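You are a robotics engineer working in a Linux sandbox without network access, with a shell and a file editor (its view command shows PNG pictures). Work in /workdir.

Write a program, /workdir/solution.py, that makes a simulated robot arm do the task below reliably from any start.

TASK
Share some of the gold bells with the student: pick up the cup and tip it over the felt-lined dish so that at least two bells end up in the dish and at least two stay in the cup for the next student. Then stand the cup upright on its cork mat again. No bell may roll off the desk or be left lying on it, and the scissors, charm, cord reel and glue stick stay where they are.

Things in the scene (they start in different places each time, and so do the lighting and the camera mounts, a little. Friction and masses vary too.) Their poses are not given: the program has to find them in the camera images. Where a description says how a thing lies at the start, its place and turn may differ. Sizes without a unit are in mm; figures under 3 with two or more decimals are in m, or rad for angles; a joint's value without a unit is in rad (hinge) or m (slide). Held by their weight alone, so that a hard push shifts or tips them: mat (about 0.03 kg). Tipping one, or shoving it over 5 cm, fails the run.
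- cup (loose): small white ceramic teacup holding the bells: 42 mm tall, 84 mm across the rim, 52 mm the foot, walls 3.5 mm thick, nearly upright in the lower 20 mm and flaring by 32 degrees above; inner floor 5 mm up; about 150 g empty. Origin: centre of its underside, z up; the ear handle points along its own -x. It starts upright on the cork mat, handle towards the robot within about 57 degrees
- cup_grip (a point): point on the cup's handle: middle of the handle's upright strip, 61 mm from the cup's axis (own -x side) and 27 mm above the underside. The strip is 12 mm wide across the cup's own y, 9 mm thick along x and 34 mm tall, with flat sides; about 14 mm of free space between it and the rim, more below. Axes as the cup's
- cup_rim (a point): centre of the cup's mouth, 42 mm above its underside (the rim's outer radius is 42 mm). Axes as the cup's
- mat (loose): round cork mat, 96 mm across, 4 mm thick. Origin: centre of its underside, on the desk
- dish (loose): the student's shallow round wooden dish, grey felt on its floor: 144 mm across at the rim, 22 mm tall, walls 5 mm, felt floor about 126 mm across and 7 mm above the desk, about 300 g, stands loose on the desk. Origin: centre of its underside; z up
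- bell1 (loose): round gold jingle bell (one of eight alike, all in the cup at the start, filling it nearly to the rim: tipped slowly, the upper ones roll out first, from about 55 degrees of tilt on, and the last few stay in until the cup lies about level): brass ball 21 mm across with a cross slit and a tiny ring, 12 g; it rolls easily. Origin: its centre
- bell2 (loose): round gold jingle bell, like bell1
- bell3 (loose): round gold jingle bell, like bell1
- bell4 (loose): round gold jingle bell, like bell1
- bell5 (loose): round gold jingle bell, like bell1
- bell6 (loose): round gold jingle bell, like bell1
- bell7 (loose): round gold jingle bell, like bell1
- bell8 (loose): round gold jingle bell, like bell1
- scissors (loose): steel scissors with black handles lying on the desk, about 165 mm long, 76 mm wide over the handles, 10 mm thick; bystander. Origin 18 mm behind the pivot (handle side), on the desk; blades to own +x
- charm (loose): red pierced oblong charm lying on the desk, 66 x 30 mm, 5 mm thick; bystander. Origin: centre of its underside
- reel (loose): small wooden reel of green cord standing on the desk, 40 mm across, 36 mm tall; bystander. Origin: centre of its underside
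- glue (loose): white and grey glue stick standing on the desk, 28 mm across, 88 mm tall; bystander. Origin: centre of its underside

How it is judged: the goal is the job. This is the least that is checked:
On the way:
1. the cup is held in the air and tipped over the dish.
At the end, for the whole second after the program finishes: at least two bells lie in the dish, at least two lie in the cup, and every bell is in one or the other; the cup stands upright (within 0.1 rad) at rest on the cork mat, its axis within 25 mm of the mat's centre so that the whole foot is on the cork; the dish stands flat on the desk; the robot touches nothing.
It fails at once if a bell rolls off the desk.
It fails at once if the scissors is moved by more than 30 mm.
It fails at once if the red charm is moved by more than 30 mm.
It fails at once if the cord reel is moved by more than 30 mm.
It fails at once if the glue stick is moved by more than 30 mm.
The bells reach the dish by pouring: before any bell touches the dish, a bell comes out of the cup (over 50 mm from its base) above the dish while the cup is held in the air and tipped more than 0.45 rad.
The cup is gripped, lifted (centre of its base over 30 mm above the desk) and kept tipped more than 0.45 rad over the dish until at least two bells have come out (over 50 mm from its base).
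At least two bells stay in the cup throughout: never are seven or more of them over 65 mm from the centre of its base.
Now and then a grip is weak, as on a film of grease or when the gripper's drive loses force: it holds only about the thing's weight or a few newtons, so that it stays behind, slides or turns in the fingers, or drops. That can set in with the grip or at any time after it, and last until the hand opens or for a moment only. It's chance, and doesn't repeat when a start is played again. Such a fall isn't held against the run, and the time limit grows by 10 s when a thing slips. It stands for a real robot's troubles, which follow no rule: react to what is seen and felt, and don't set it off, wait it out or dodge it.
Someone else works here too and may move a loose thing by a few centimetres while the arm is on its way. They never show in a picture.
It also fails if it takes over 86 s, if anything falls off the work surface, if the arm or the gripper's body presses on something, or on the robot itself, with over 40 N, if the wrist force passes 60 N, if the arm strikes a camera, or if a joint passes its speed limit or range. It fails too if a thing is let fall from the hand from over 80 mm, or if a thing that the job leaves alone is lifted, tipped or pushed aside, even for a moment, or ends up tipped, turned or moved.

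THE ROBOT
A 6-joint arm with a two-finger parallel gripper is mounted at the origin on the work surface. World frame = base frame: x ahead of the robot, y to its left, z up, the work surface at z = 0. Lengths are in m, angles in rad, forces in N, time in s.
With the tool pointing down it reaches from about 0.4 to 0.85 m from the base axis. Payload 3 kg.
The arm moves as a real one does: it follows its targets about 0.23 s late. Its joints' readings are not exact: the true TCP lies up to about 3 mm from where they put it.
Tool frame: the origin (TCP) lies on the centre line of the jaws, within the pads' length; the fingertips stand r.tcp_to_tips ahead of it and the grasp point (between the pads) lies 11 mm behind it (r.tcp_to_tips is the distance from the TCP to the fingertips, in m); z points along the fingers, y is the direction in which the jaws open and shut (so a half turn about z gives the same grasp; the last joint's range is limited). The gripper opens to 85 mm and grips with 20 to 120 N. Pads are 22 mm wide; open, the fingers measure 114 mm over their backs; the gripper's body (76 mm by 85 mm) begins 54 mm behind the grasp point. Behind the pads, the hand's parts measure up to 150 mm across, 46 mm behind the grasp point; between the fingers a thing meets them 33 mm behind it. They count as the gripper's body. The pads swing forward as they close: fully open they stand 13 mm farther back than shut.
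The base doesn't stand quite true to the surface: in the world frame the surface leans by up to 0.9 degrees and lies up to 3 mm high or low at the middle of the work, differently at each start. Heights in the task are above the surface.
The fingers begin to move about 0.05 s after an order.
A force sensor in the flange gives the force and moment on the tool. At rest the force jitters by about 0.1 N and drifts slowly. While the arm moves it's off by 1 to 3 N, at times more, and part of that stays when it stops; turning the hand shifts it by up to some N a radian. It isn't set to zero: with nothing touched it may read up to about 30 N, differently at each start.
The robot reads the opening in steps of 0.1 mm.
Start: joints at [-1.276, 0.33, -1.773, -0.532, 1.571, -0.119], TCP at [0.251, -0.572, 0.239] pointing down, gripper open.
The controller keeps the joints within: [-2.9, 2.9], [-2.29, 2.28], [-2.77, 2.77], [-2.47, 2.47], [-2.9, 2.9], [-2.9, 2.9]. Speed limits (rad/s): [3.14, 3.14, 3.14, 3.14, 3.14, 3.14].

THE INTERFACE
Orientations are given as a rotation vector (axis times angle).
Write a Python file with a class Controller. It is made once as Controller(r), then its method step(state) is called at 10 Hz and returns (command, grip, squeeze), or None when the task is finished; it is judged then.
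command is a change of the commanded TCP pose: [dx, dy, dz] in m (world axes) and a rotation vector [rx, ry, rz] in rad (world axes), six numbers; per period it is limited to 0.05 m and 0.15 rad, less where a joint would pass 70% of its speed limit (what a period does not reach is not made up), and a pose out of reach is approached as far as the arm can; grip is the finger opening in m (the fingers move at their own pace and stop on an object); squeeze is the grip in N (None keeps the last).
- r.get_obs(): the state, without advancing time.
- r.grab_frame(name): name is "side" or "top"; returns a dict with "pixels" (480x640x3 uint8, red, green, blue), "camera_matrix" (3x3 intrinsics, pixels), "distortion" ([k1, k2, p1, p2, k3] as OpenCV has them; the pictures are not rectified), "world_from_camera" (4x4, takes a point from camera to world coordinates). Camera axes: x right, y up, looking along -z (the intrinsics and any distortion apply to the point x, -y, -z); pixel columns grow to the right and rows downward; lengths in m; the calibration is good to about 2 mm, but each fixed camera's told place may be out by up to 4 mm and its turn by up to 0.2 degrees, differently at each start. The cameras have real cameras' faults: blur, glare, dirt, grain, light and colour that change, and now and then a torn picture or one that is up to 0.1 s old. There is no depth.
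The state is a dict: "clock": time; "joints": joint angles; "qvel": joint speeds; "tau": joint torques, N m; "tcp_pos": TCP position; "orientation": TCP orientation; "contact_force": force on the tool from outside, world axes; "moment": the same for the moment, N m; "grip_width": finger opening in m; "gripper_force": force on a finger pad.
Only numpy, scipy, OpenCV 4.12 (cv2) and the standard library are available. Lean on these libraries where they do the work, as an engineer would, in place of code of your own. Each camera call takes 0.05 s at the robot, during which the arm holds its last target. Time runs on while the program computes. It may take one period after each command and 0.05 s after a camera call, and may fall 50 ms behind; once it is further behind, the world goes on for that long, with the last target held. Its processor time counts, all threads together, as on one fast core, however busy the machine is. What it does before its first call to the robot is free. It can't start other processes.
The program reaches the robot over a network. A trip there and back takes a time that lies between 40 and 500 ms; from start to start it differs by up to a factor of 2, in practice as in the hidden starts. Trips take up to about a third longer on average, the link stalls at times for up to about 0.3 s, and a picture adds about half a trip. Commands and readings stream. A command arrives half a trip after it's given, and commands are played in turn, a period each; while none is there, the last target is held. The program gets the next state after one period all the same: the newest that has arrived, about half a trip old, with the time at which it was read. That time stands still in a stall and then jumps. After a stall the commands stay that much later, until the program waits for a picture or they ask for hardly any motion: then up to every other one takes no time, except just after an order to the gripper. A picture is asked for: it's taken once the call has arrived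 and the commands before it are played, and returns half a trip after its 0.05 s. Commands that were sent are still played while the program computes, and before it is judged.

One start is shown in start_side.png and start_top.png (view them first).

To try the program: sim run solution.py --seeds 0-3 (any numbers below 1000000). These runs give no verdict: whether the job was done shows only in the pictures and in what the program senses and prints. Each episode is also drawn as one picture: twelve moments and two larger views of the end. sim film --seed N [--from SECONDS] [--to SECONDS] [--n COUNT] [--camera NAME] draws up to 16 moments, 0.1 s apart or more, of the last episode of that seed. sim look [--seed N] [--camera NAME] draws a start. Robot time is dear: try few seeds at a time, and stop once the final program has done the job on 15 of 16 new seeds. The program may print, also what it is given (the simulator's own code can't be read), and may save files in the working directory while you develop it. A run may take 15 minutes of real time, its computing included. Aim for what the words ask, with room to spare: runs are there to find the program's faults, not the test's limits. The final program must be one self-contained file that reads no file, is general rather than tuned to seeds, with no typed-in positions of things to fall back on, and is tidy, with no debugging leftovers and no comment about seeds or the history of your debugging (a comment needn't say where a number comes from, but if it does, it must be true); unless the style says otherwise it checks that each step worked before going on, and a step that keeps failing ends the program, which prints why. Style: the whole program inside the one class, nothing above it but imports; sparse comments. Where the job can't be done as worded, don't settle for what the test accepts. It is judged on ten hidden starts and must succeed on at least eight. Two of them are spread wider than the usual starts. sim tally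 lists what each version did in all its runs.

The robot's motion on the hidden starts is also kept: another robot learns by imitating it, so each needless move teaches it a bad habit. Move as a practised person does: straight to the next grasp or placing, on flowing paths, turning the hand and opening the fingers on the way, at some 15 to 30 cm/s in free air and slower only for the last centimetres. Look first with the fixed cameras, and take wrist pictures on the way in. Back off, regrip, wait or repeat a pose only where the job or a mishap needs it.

View /workdir/start_side.png

View /workdir/start_top.png

```bash
cd /workdir; ls -la; sim --help; sim run --help; sim look --help; sim film --help; nproc; python3 -c "import scipy,numpy,cv2;print(scipy.__version__,numpy.__version__,cv2.__version__)"; pip list 2>/dev/null
```

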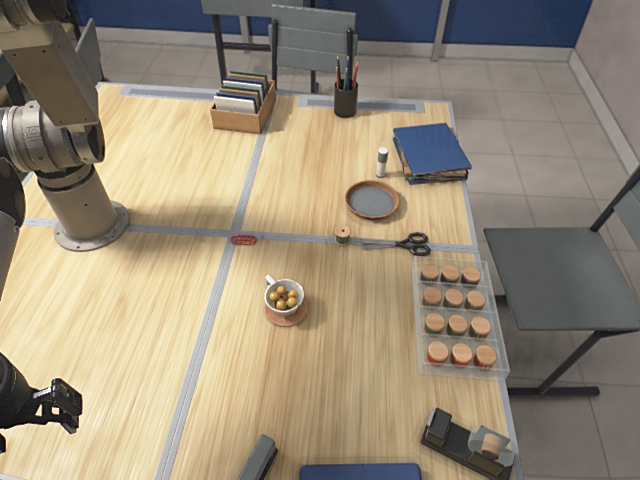

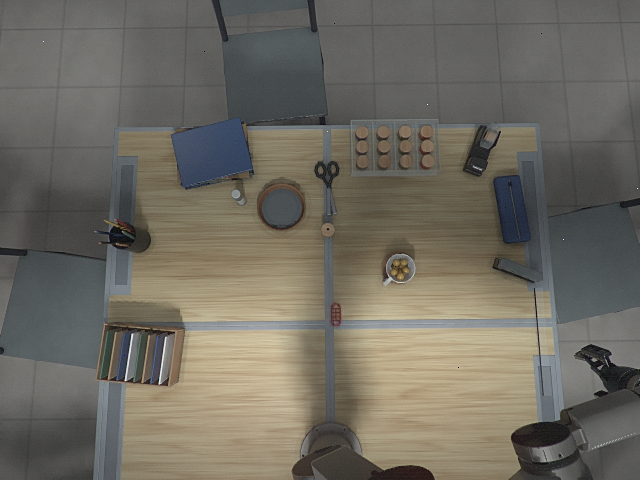

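```text
total 812
drwxr-xr-x  3 agent agent   4096 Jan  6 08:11 .
drwxr-xr-x 23 root  root    4096 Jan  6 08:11 ..
drwxr-xr-x  2 agent agent   4096 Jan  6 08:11 pics
-rw-r--r--  1 agent agent 399434 Jan  1  1970 start_side.png
-rw-r--r--  1 agent agent 417412 Jan  1  1970 start_top.png
usage: sim [-h] {run,look,film,tally} ...

positional arguments:
  {run,look,film,tally}

options:
  -h, --help            show this help message and exit
usage: sim run [-h] [--seeds SEEDS] [--film] program

positional arguments:
  program

options:
  -h, --help     show this help message and exit
  --seeds SEEDS
  --film
usage: sim look [-h] [--seed SEED] [--camera CAMERA]

options:
  -h, --help       show this help message and exit
  --seed SEED
  --camera CAMERA
usage: sim film [-h] [--seed SEED] [--from START] [--to STOP] [--n N]
                [--camera CAMERA]

options:
  -h, --help       show this help message and exit
  --seed SEED
  --from START
  --to STOP
  --n N
  --camera CAMERA
4
1.16.1 2.3.5 4.12.0
```

```bash
cd /workdir; mkdir -p data; cat > probe.py <<'E'
import numpy as np, cv2, pickle, time, os
class Controller:
    def __init__(s,r):
        s.r=r; s.n=0
    def step(s,st):
        r=s.r
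        print(st, r.tcp_to_tips, [a for a in dir(r) if not a.startswith('_')])
        fr={}
        for k in range(2):
          for c in('top','side'):
            fr[c+str(k)]=r.grab_frame(c); print(r.get_obs()['clock'])
        for c in('top0','side0'): print({k:v for k,v in fr[c].items() if k!='pixels'})
        n=len(os.listdir('data'))
        pickle.dump(fr,open('data/f%d_%d.pkl'%(n,os.getpid()),'wb'))
        return None
E
time sim run probe.py --seeds 0-1; ls data pics
```

```text
seed 0: ran (1.75 s)
  peaks (forces smoothed over 0.04 s; joint_speed as a share of its limit): {'wrist_N': 0.02, 'joint_speed': 0.0}
  printed:
    {'clock': 0.0, 'joints': array([-1.27593655,  0.33038215, -1.77327483, -0.53166941,  1.57079878,
           -0.11901034]), 'qvel': array([ 0.00126433, -0.00074626, -0.00239687, -0.00190656, -0.00225819,
           -0.00028976]), 'tau': array([-1.36686376e-01, -4.92566332e+01,  2.31099088e+01, -5.65306283e+00,
            5.46010857e-03,  1.55903170e-03]), 'tcp_pos': array([ 0.25126617, -0.5720181 ,  0.2387331 ]), 'orientation': array([-2.62982536e+00,  1.71720772e+00,  1.43138262e-03]), 'contact_force': array([  7.69659714,  14.44474479, -24.17274021]), 'moment': array([ 0.46210474, -0.02375531,  0.13348565]), 'gripper_force': 0.0, 'grip_width': 0.085412} 0.008 ['Unreachable', 'get_obs', 'grab_frame', 'tcp_to_tips']
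    0.0917
    0.2083
    0.3167
    0.4333
    {'camera_matrix': array([[410.05333333,   0.        , 319.5       ],
           [  0.        , 410.05333333, 239.5       ],
           [  0.        ,   0.        ,   1.        ]]), 'distortion': array([0., 0., 0., 0., 0.]), 'world_from_camera': array([[-0.00591059,  0.99180554, -0.12761988,  0.43853687],
           [-0.99996315, -0.00665681, -0.00542148, -0.00859166],
           [-0.0062266 ,  0.12758313,  0.99180834,  1.19256756],
           [ 0.        ,  0.        ,  0.        ,  1.        ]])}
    {'camera_matrix': array([[474.3,   0. , 326.2],
           [  0. , 474.3, 212.1],
           [  0. ,   0. ,   1. ]]), 'distortion': array([ 0.16, -0.22,  0.  ,  0.  ,  0.  ]), 'world_from_camera': array([[ 0.99795395, -0.05103889,  0.03850894,  0.63039709],
           [ 0.06355131,  0.72580208, -0.68496173, -0.77890679],
           [ 0.00700982,  0.68600756,  0.72756065,  0.88787046],
           [ 0.        ,  0.        ,  0.        ,  1.        ]])}
seed 1: ran (1.77 s)
  peaks (forces smoothed over 0.04 s; joint_speed as a share of its limit): {'wrist_N': 0.02, 'joint_speed': 0.0}
  printed:
    {'clock': 0.0, 'joints': array([-1.27620053,  0.3303869 , -1.77328079, -0.53167476,  1.57079746,
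           -0.11899773]), 'qvel': array([-0.00058935,  0.00051408, -0.00215078, -0.0003473 ,  0.00322459,
            0.00236883]), 'tau': array([ 4.54816003e-01, -4.94256232e+01,  2.30524672e+01, -5.64572626e+00,
            2.35264295e-02,  3.69203972e-03]), 'tcp_pos': array([ 0.25111451, -0.57208328,  0.23872839]), 'orientation': array([-2.62958570e+00,  1.71757001e+00,  1.43902489e-03]), 'contact_force': array([  2.05488625, -14.01879789,  -6.23996468]), 'moment': array([0.03747943, 0.00606569, 0.0067095 ]), 'gripper_force': 0.0, 'grip_width': 0.085412} 0.008 ['Unreachable', 'get_obs', 'grab_frame', 'tcp_to_tips']
    0.1
    0.2167
    0.325
    0.45
    {'camera_matrix': array([[410.05333333,   0.        , 319.5       ],
           [  0.        , 410.05333333, 239.5       ],
           [  0.        ,   0.        ,   1.        ]]), 'distortion': array([0., 0., 0., 0., 0.]), 'world_from_camera': array([[-2.01017006e-02,  9.92025324e-01, -1.24425393e-01,
             4.38274160e-01],
           [-9.99797364e-01, -2.00790380e-02,  1.43630713e-03,
             1.21809568e-02],
           [-1.07348914e-03,  1.24429052e-01,  9.92227927e-01,
             1.21430615e+00],
           [ 0.00000000e+00,  0.00000000e+00,  0.00000000e+00,
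             1.00000000e+00]])}
    {'camera_matrix': array([[474.3,   0. , 326.2],
           [  0. , 474.3, 212.1],
           [  0. ,   0. ,   1. ]]), 'distortion': array([ 0.16, -0.22,  0.  ,  0.  ,  0.  ]), 'world_from_camera': array([[ 0.99876781, -0.00728826,  0.04908916,  0.64093272],
           [ 0.03836578,  0.74082682, -0.6705995 , -0.75618477],
           [-0.03147907,  0.67165654,  0.7401936 ,  0.90571677],
           [ 0.        ,  0.        ,  0.        ,  1.        ]])}
2 run
data:
f0_871.pkl
f1_872.pkl

pics:

real	0m7.132s
user	0m0.027s
sys	0m0.011s
```

```bash
cd /workdir; sed -i '/print(/d' probe.py; cat > probe.py <<'E'
import numpy as np, cv2, pickle, time, os
class Controller:
    def __init__(s,r):
        s.r=r; s.n=0
    def step(s,st):
        r=s.r
        fr={}
        for k in range(2):
          for c in('top','side'):
            fr[c+str(k)]=r.grab_frame(c)
        fn='data/g%d.pkl'%(os.getpid()); print(fn, r.get_obs()['clock'])
        pickle.dump(fr,open(fn,'wb'))
        return None
E
sim run probe.py --seeds 2-11 > log.txt; mv data/f0* data/s0.pkl; mv data/f1* data/s1.pkl
awk '/^seed/{s=$2;sub(":","",s)} /data\/g/{print "mv",$1,"data/s" s ".pkl # "$2}' log.txt | tee /dev/stderr | sh
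cat > mont.py <<'E'
import pickle,cv2,numpy as np
for c in('top','side'):
    ims=[pickle.load(open(f'data/s{i}.pkl','rb'))[c+'0']['pixels'][...,::-1] for i in range(12)]
    cv2.imwrite(f'pics/m_{c}.png',np.vstack([np.hstack(ims[i*3:i*3+3]) for i in range(4)]))
E
python3 mont.py
```

View /workdir/pics/m_top.png

View /workdir/pics/m_side.png

```text
mv data/g1311.pkl data/s2.pkl # 0.4583
mv data/g1314.pkl data/s3.pkl # 0.425
mv data/g1315.pkl data/s4.pkl # 0.475
mv data/g1312.pkl data/s5.pkl # 0.475
mv data/g2245.pkl data/s6.pkl # 0.4333
mv data/g2248.pkl data/s7.pkl # 0.425
mv data/g2251.pkl data/s8.pkl # 0.425
mv data/g2254.pkl data/s9.pkl # 0.4833
mv data/g3179.pkl data/s10.pkl # 0.4417
mv data/g3182.pkl data/s11.pkl # 0.425
```

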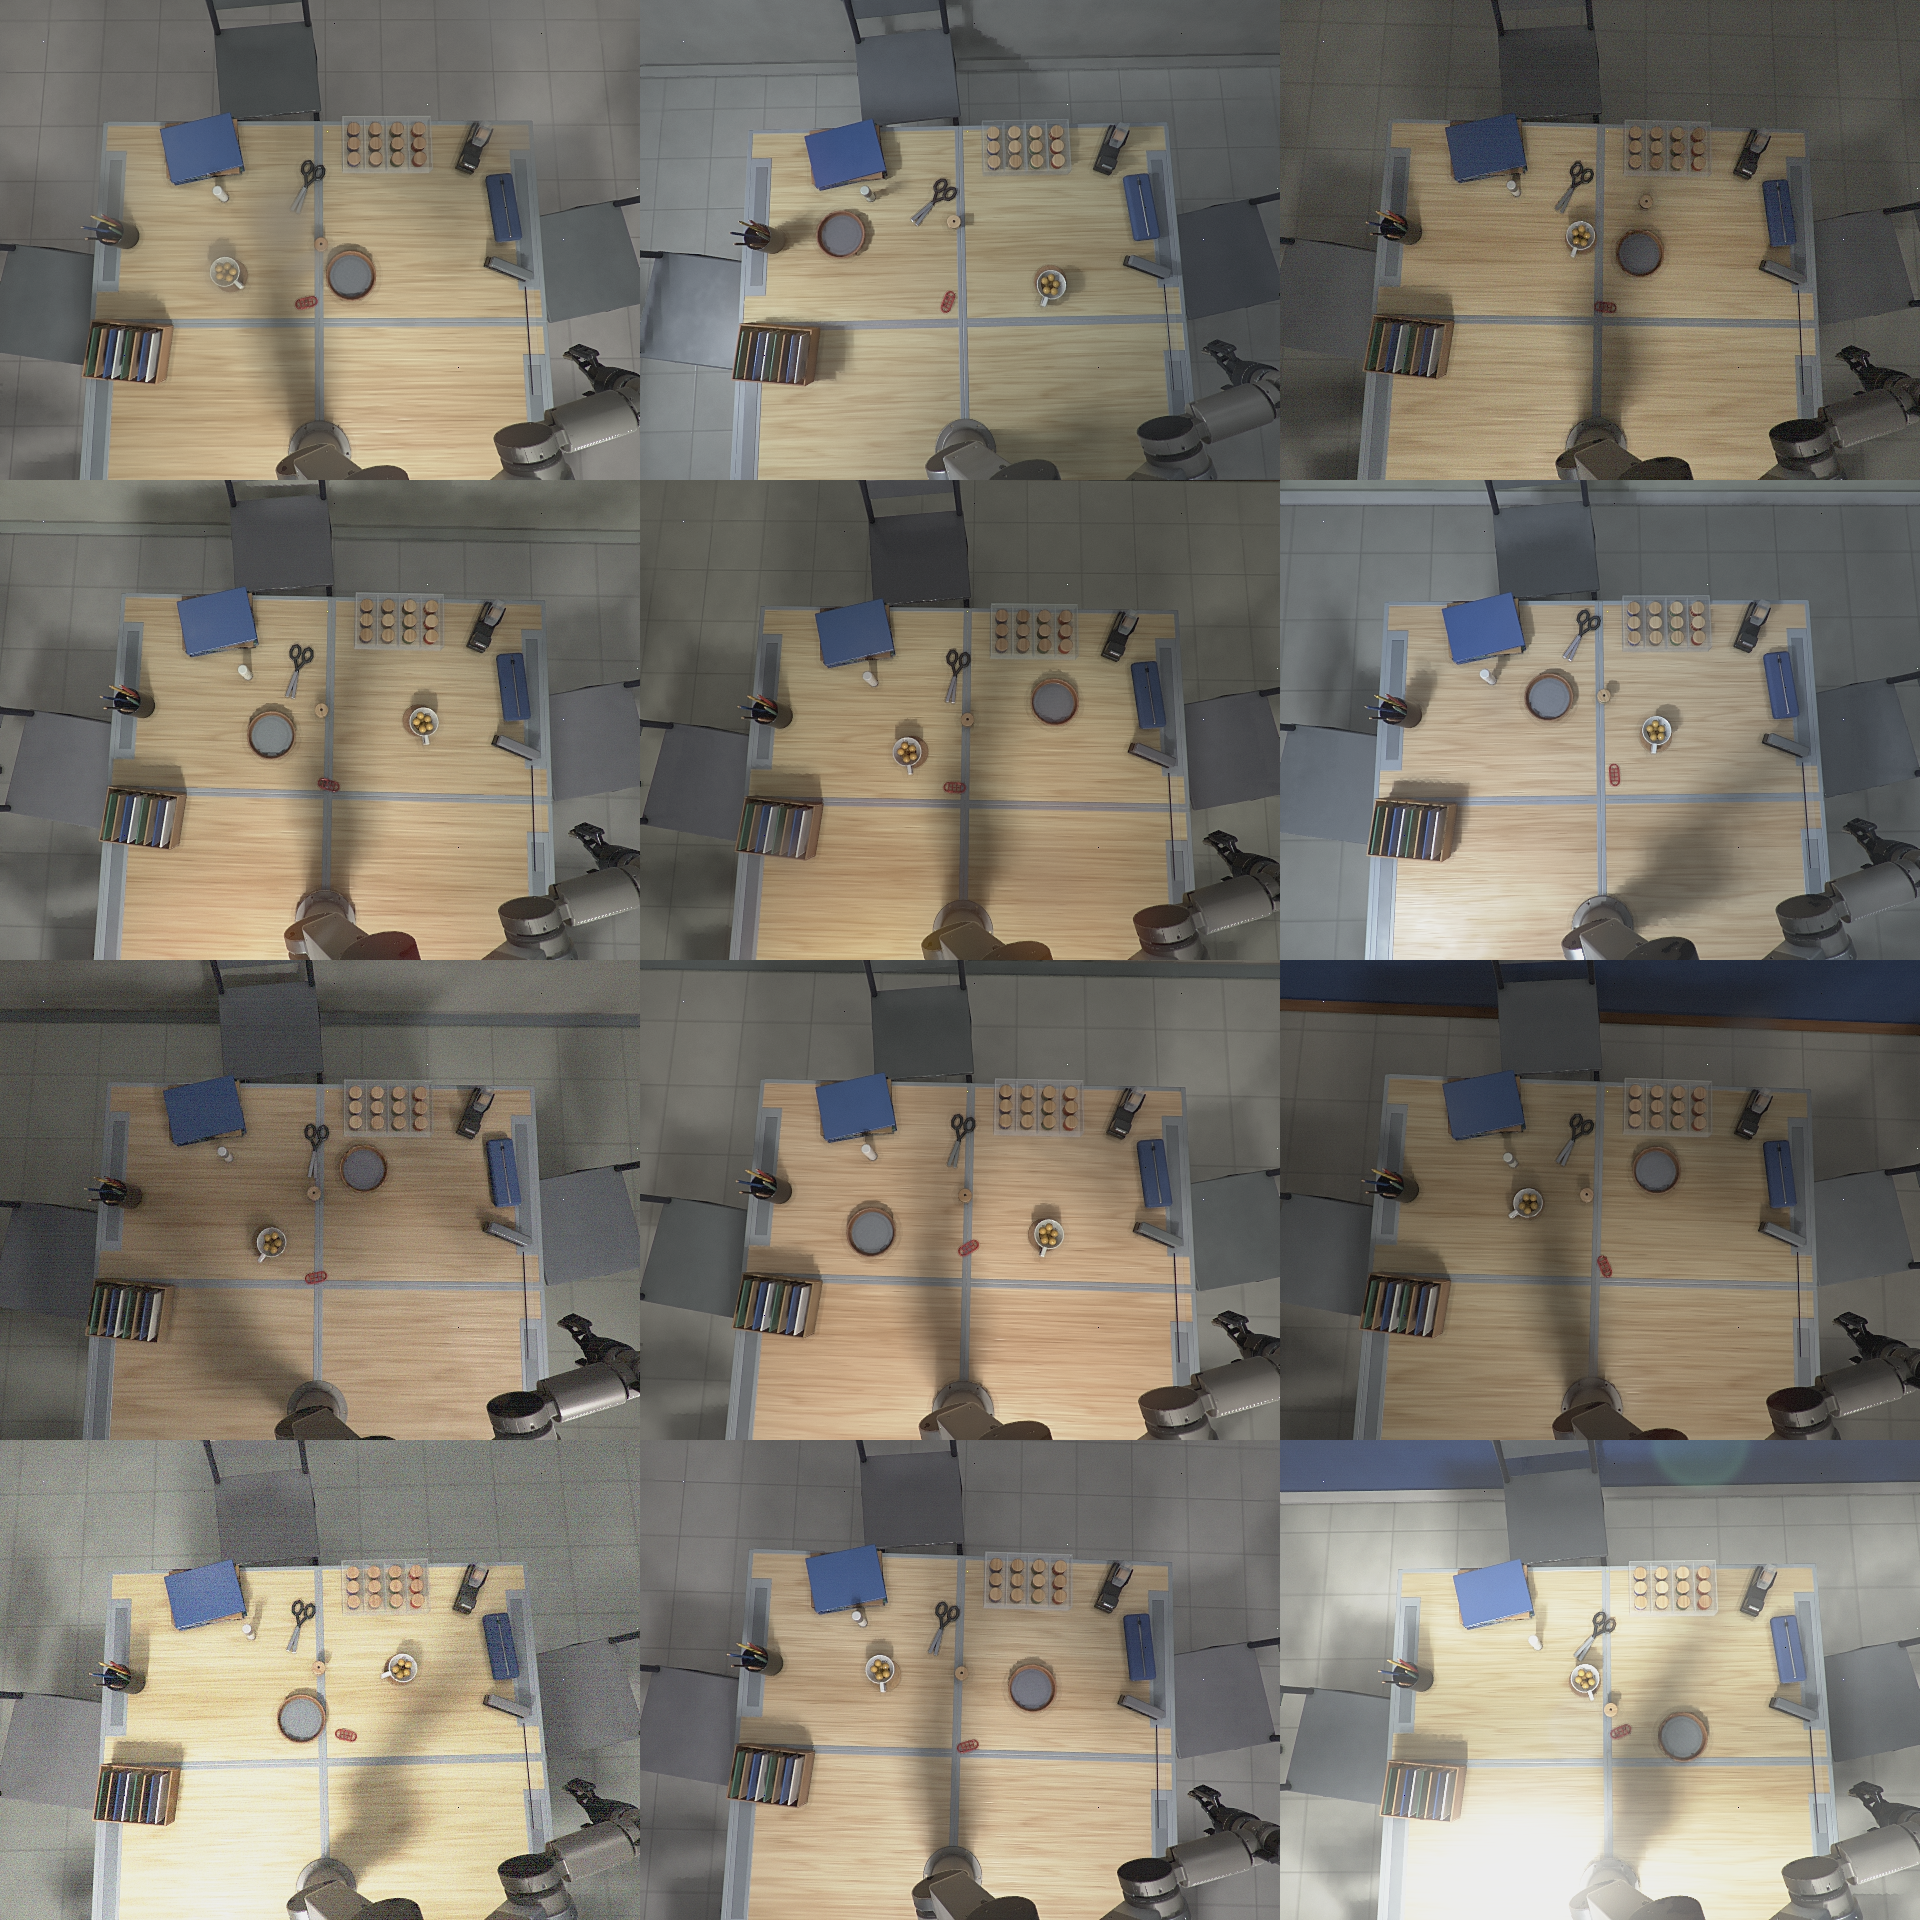

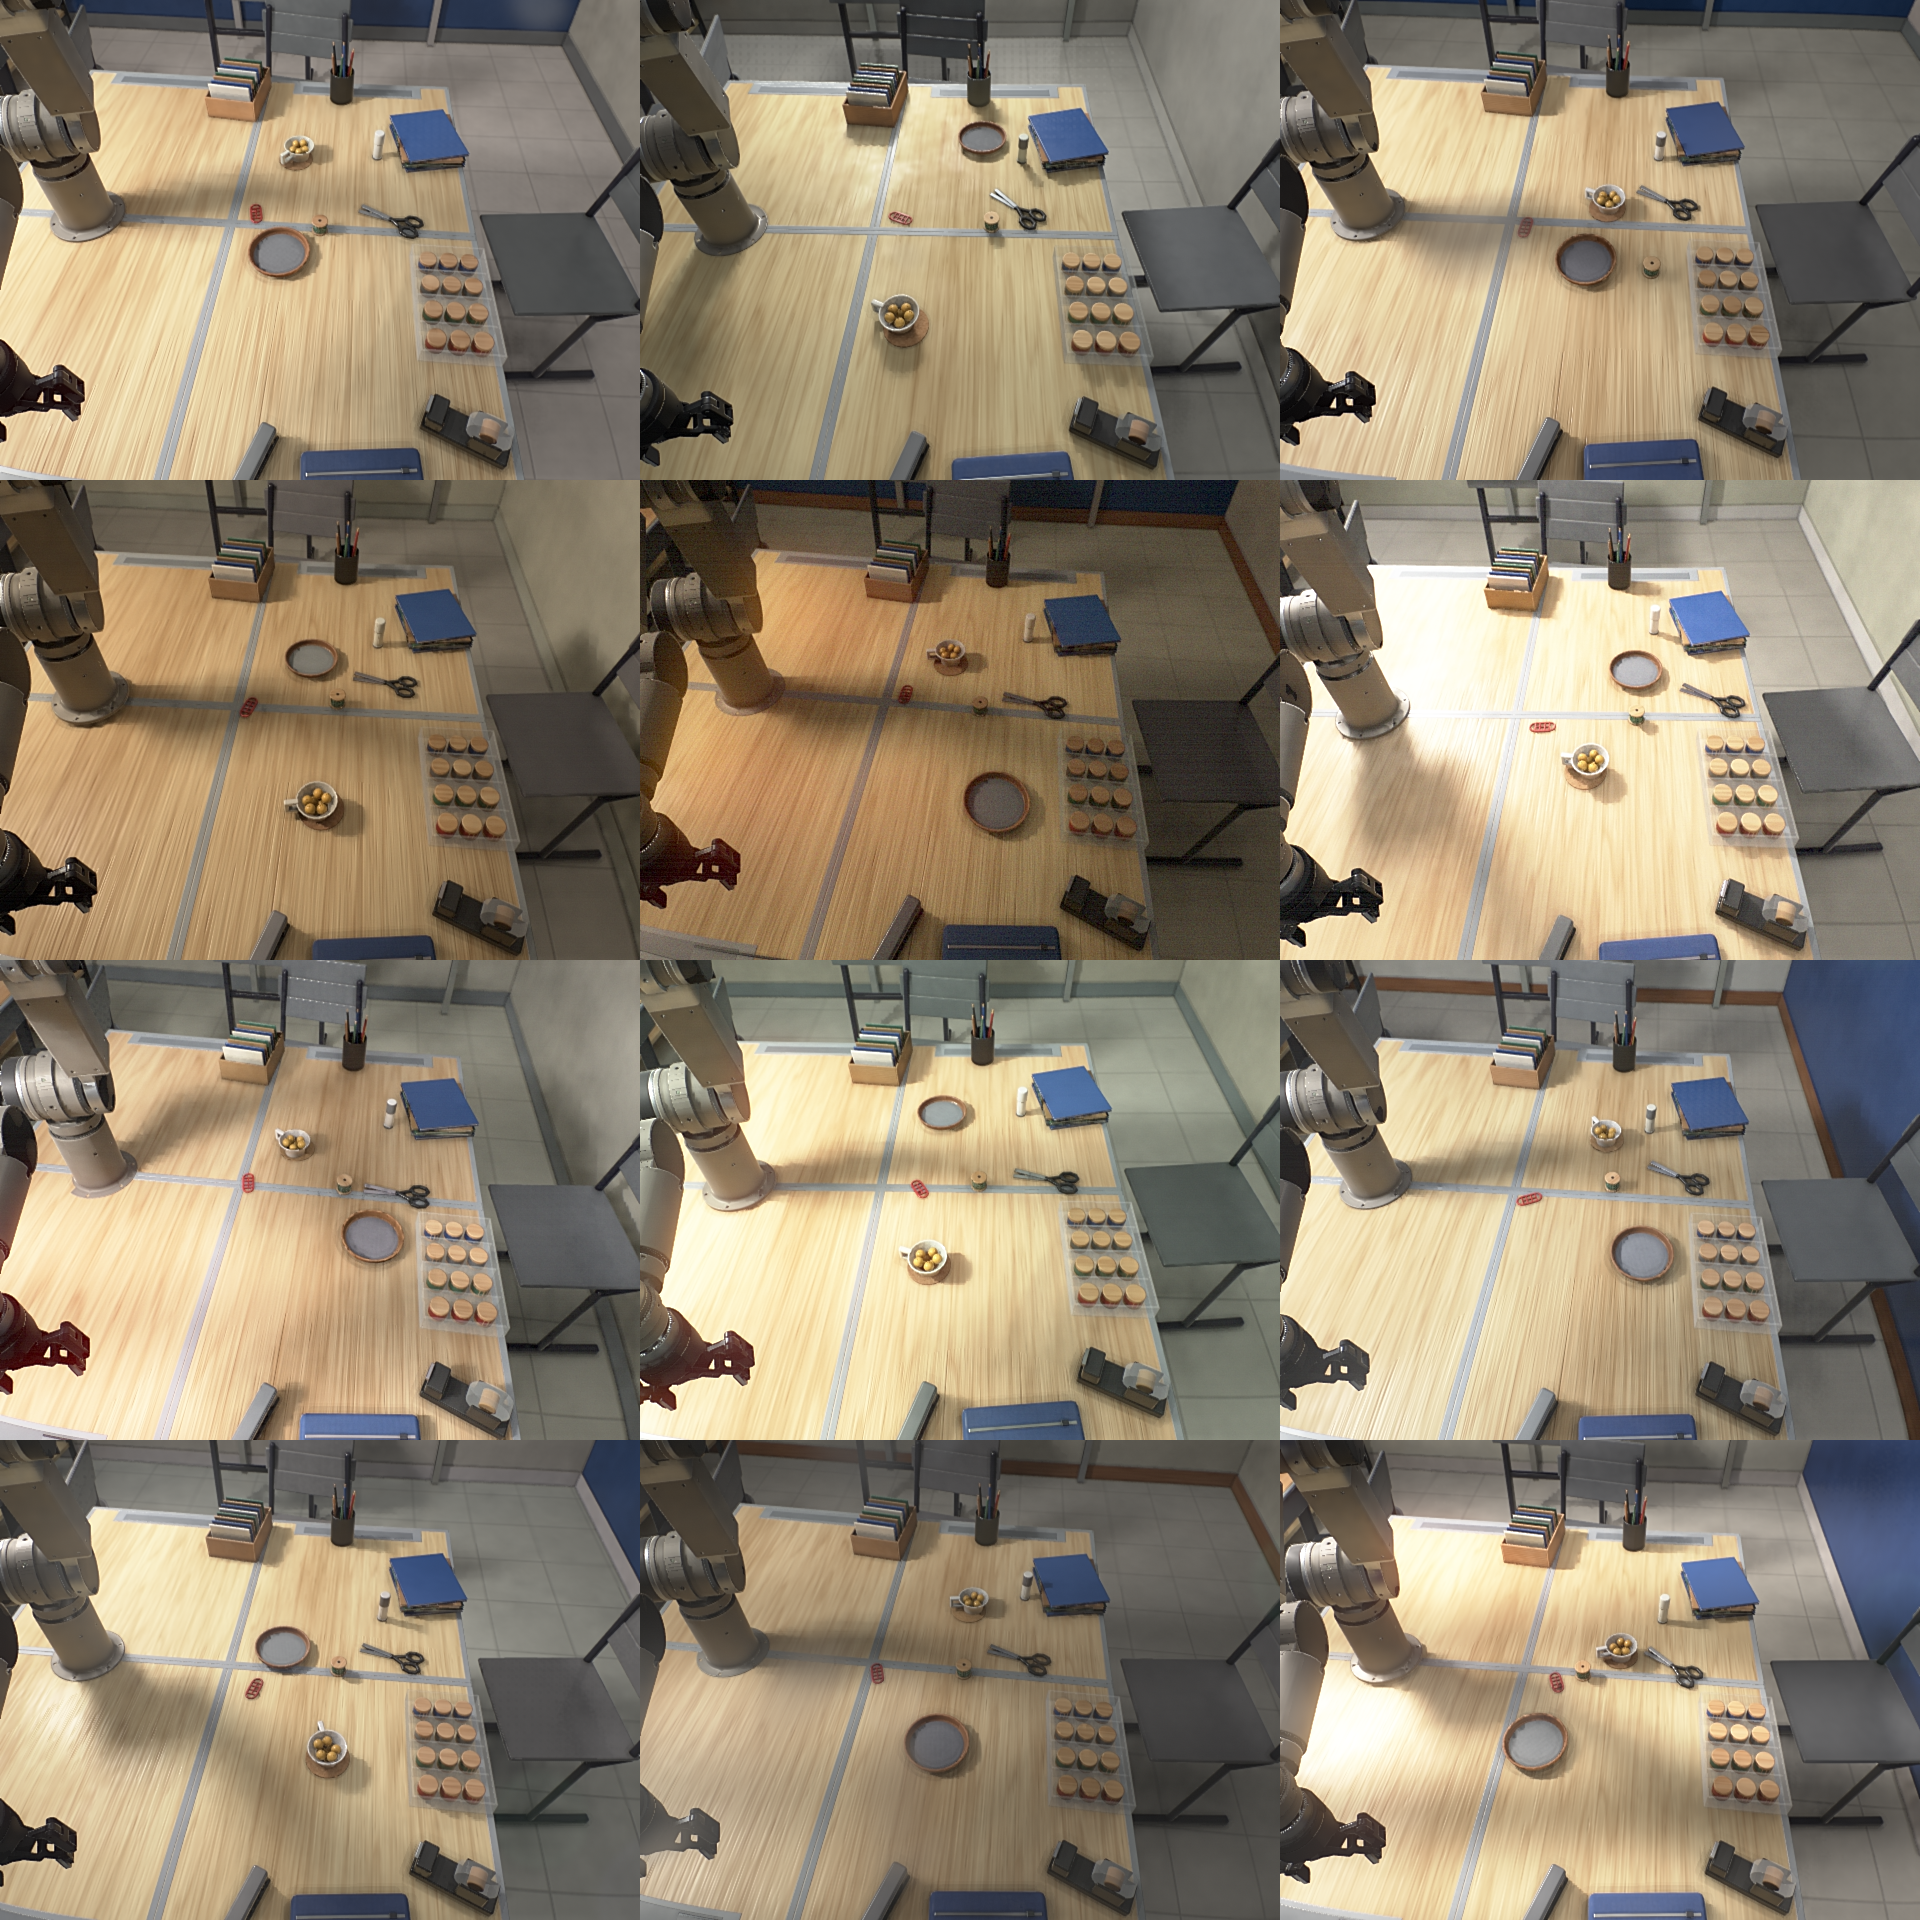

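```bash
cd /workdir; cat > zoom.py <<'E'
import pickle,cv2,numpy as np
cup=[(226,271),(411,285),(300,236),(423,241),(267,271),(376,251),(271,282),(408,274),(247,242),(402,228),(240,229),(305,238)]
def proj(f,P):
    T=np.linalg.inv(f['world_from_camera']); q=(P.reshape(-1,3)@T[:3,:3].T+T[:3,3])*[1,-1,-1]
    return cv2.projectPoints(q,np.zeros(3),np.zeros(3),f['camera_matrix'],f['distortion'])[0].reshape(P.shape[:-1]+(2,))
rows=[]
for i in range(12):
    d=pickle.load(open(f'data/s{i}.pkl','rb')); f=d['top0']
    K=f['camera_matrix'];T=f['world_from_camera'];u,v=cup[i]
    r=T[:3,:3]@np.array([(u-K[0,2])/K[0,0],-(v-K[1,2])/K[1,1],-1]); p=T[:3,3]+r*(0.046-T[2,3])/r[2]
    print(i,p.round(3))
    o=[]
    for c in('top0','side0'):
        u,v=proj(d[c],p[None])[0].astype(int)
        o.append(cv2.resize(d[c]['pixels'][v-32:v+32,u-32:u+32,::-1],None,fx=5,fy=5,interpolation=cv2.INTER_CUBIC))
    rows.append(np.hstack(o))
cv2.imwrite('pics/z.png',np.vstack([np.hstack(rows[i*3:i*3+3]) for i in range(4)]))
E
python3 zoom.py
```

View /workdir/pics/z.png

```text
0 [0.499 0.26  0.046]
1 [ 0.45  -0.246  0.046]
2 [0.597 0.055 0.046]
3 [ 0.568 -0.27   0.046]
4 [0.497 0.166 0.046]
5 [ 0.54  -0.158  0.046]
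6 [0.468 0.132 0.046]
7 [ 0.49  -0.228  0.046]
8 [0.571 0.198 0.046]
9 [ 0.62  -0.235  0.046]
10 [0.588 0.224 0.046]
11 [0.588 0.062 0.046]
```

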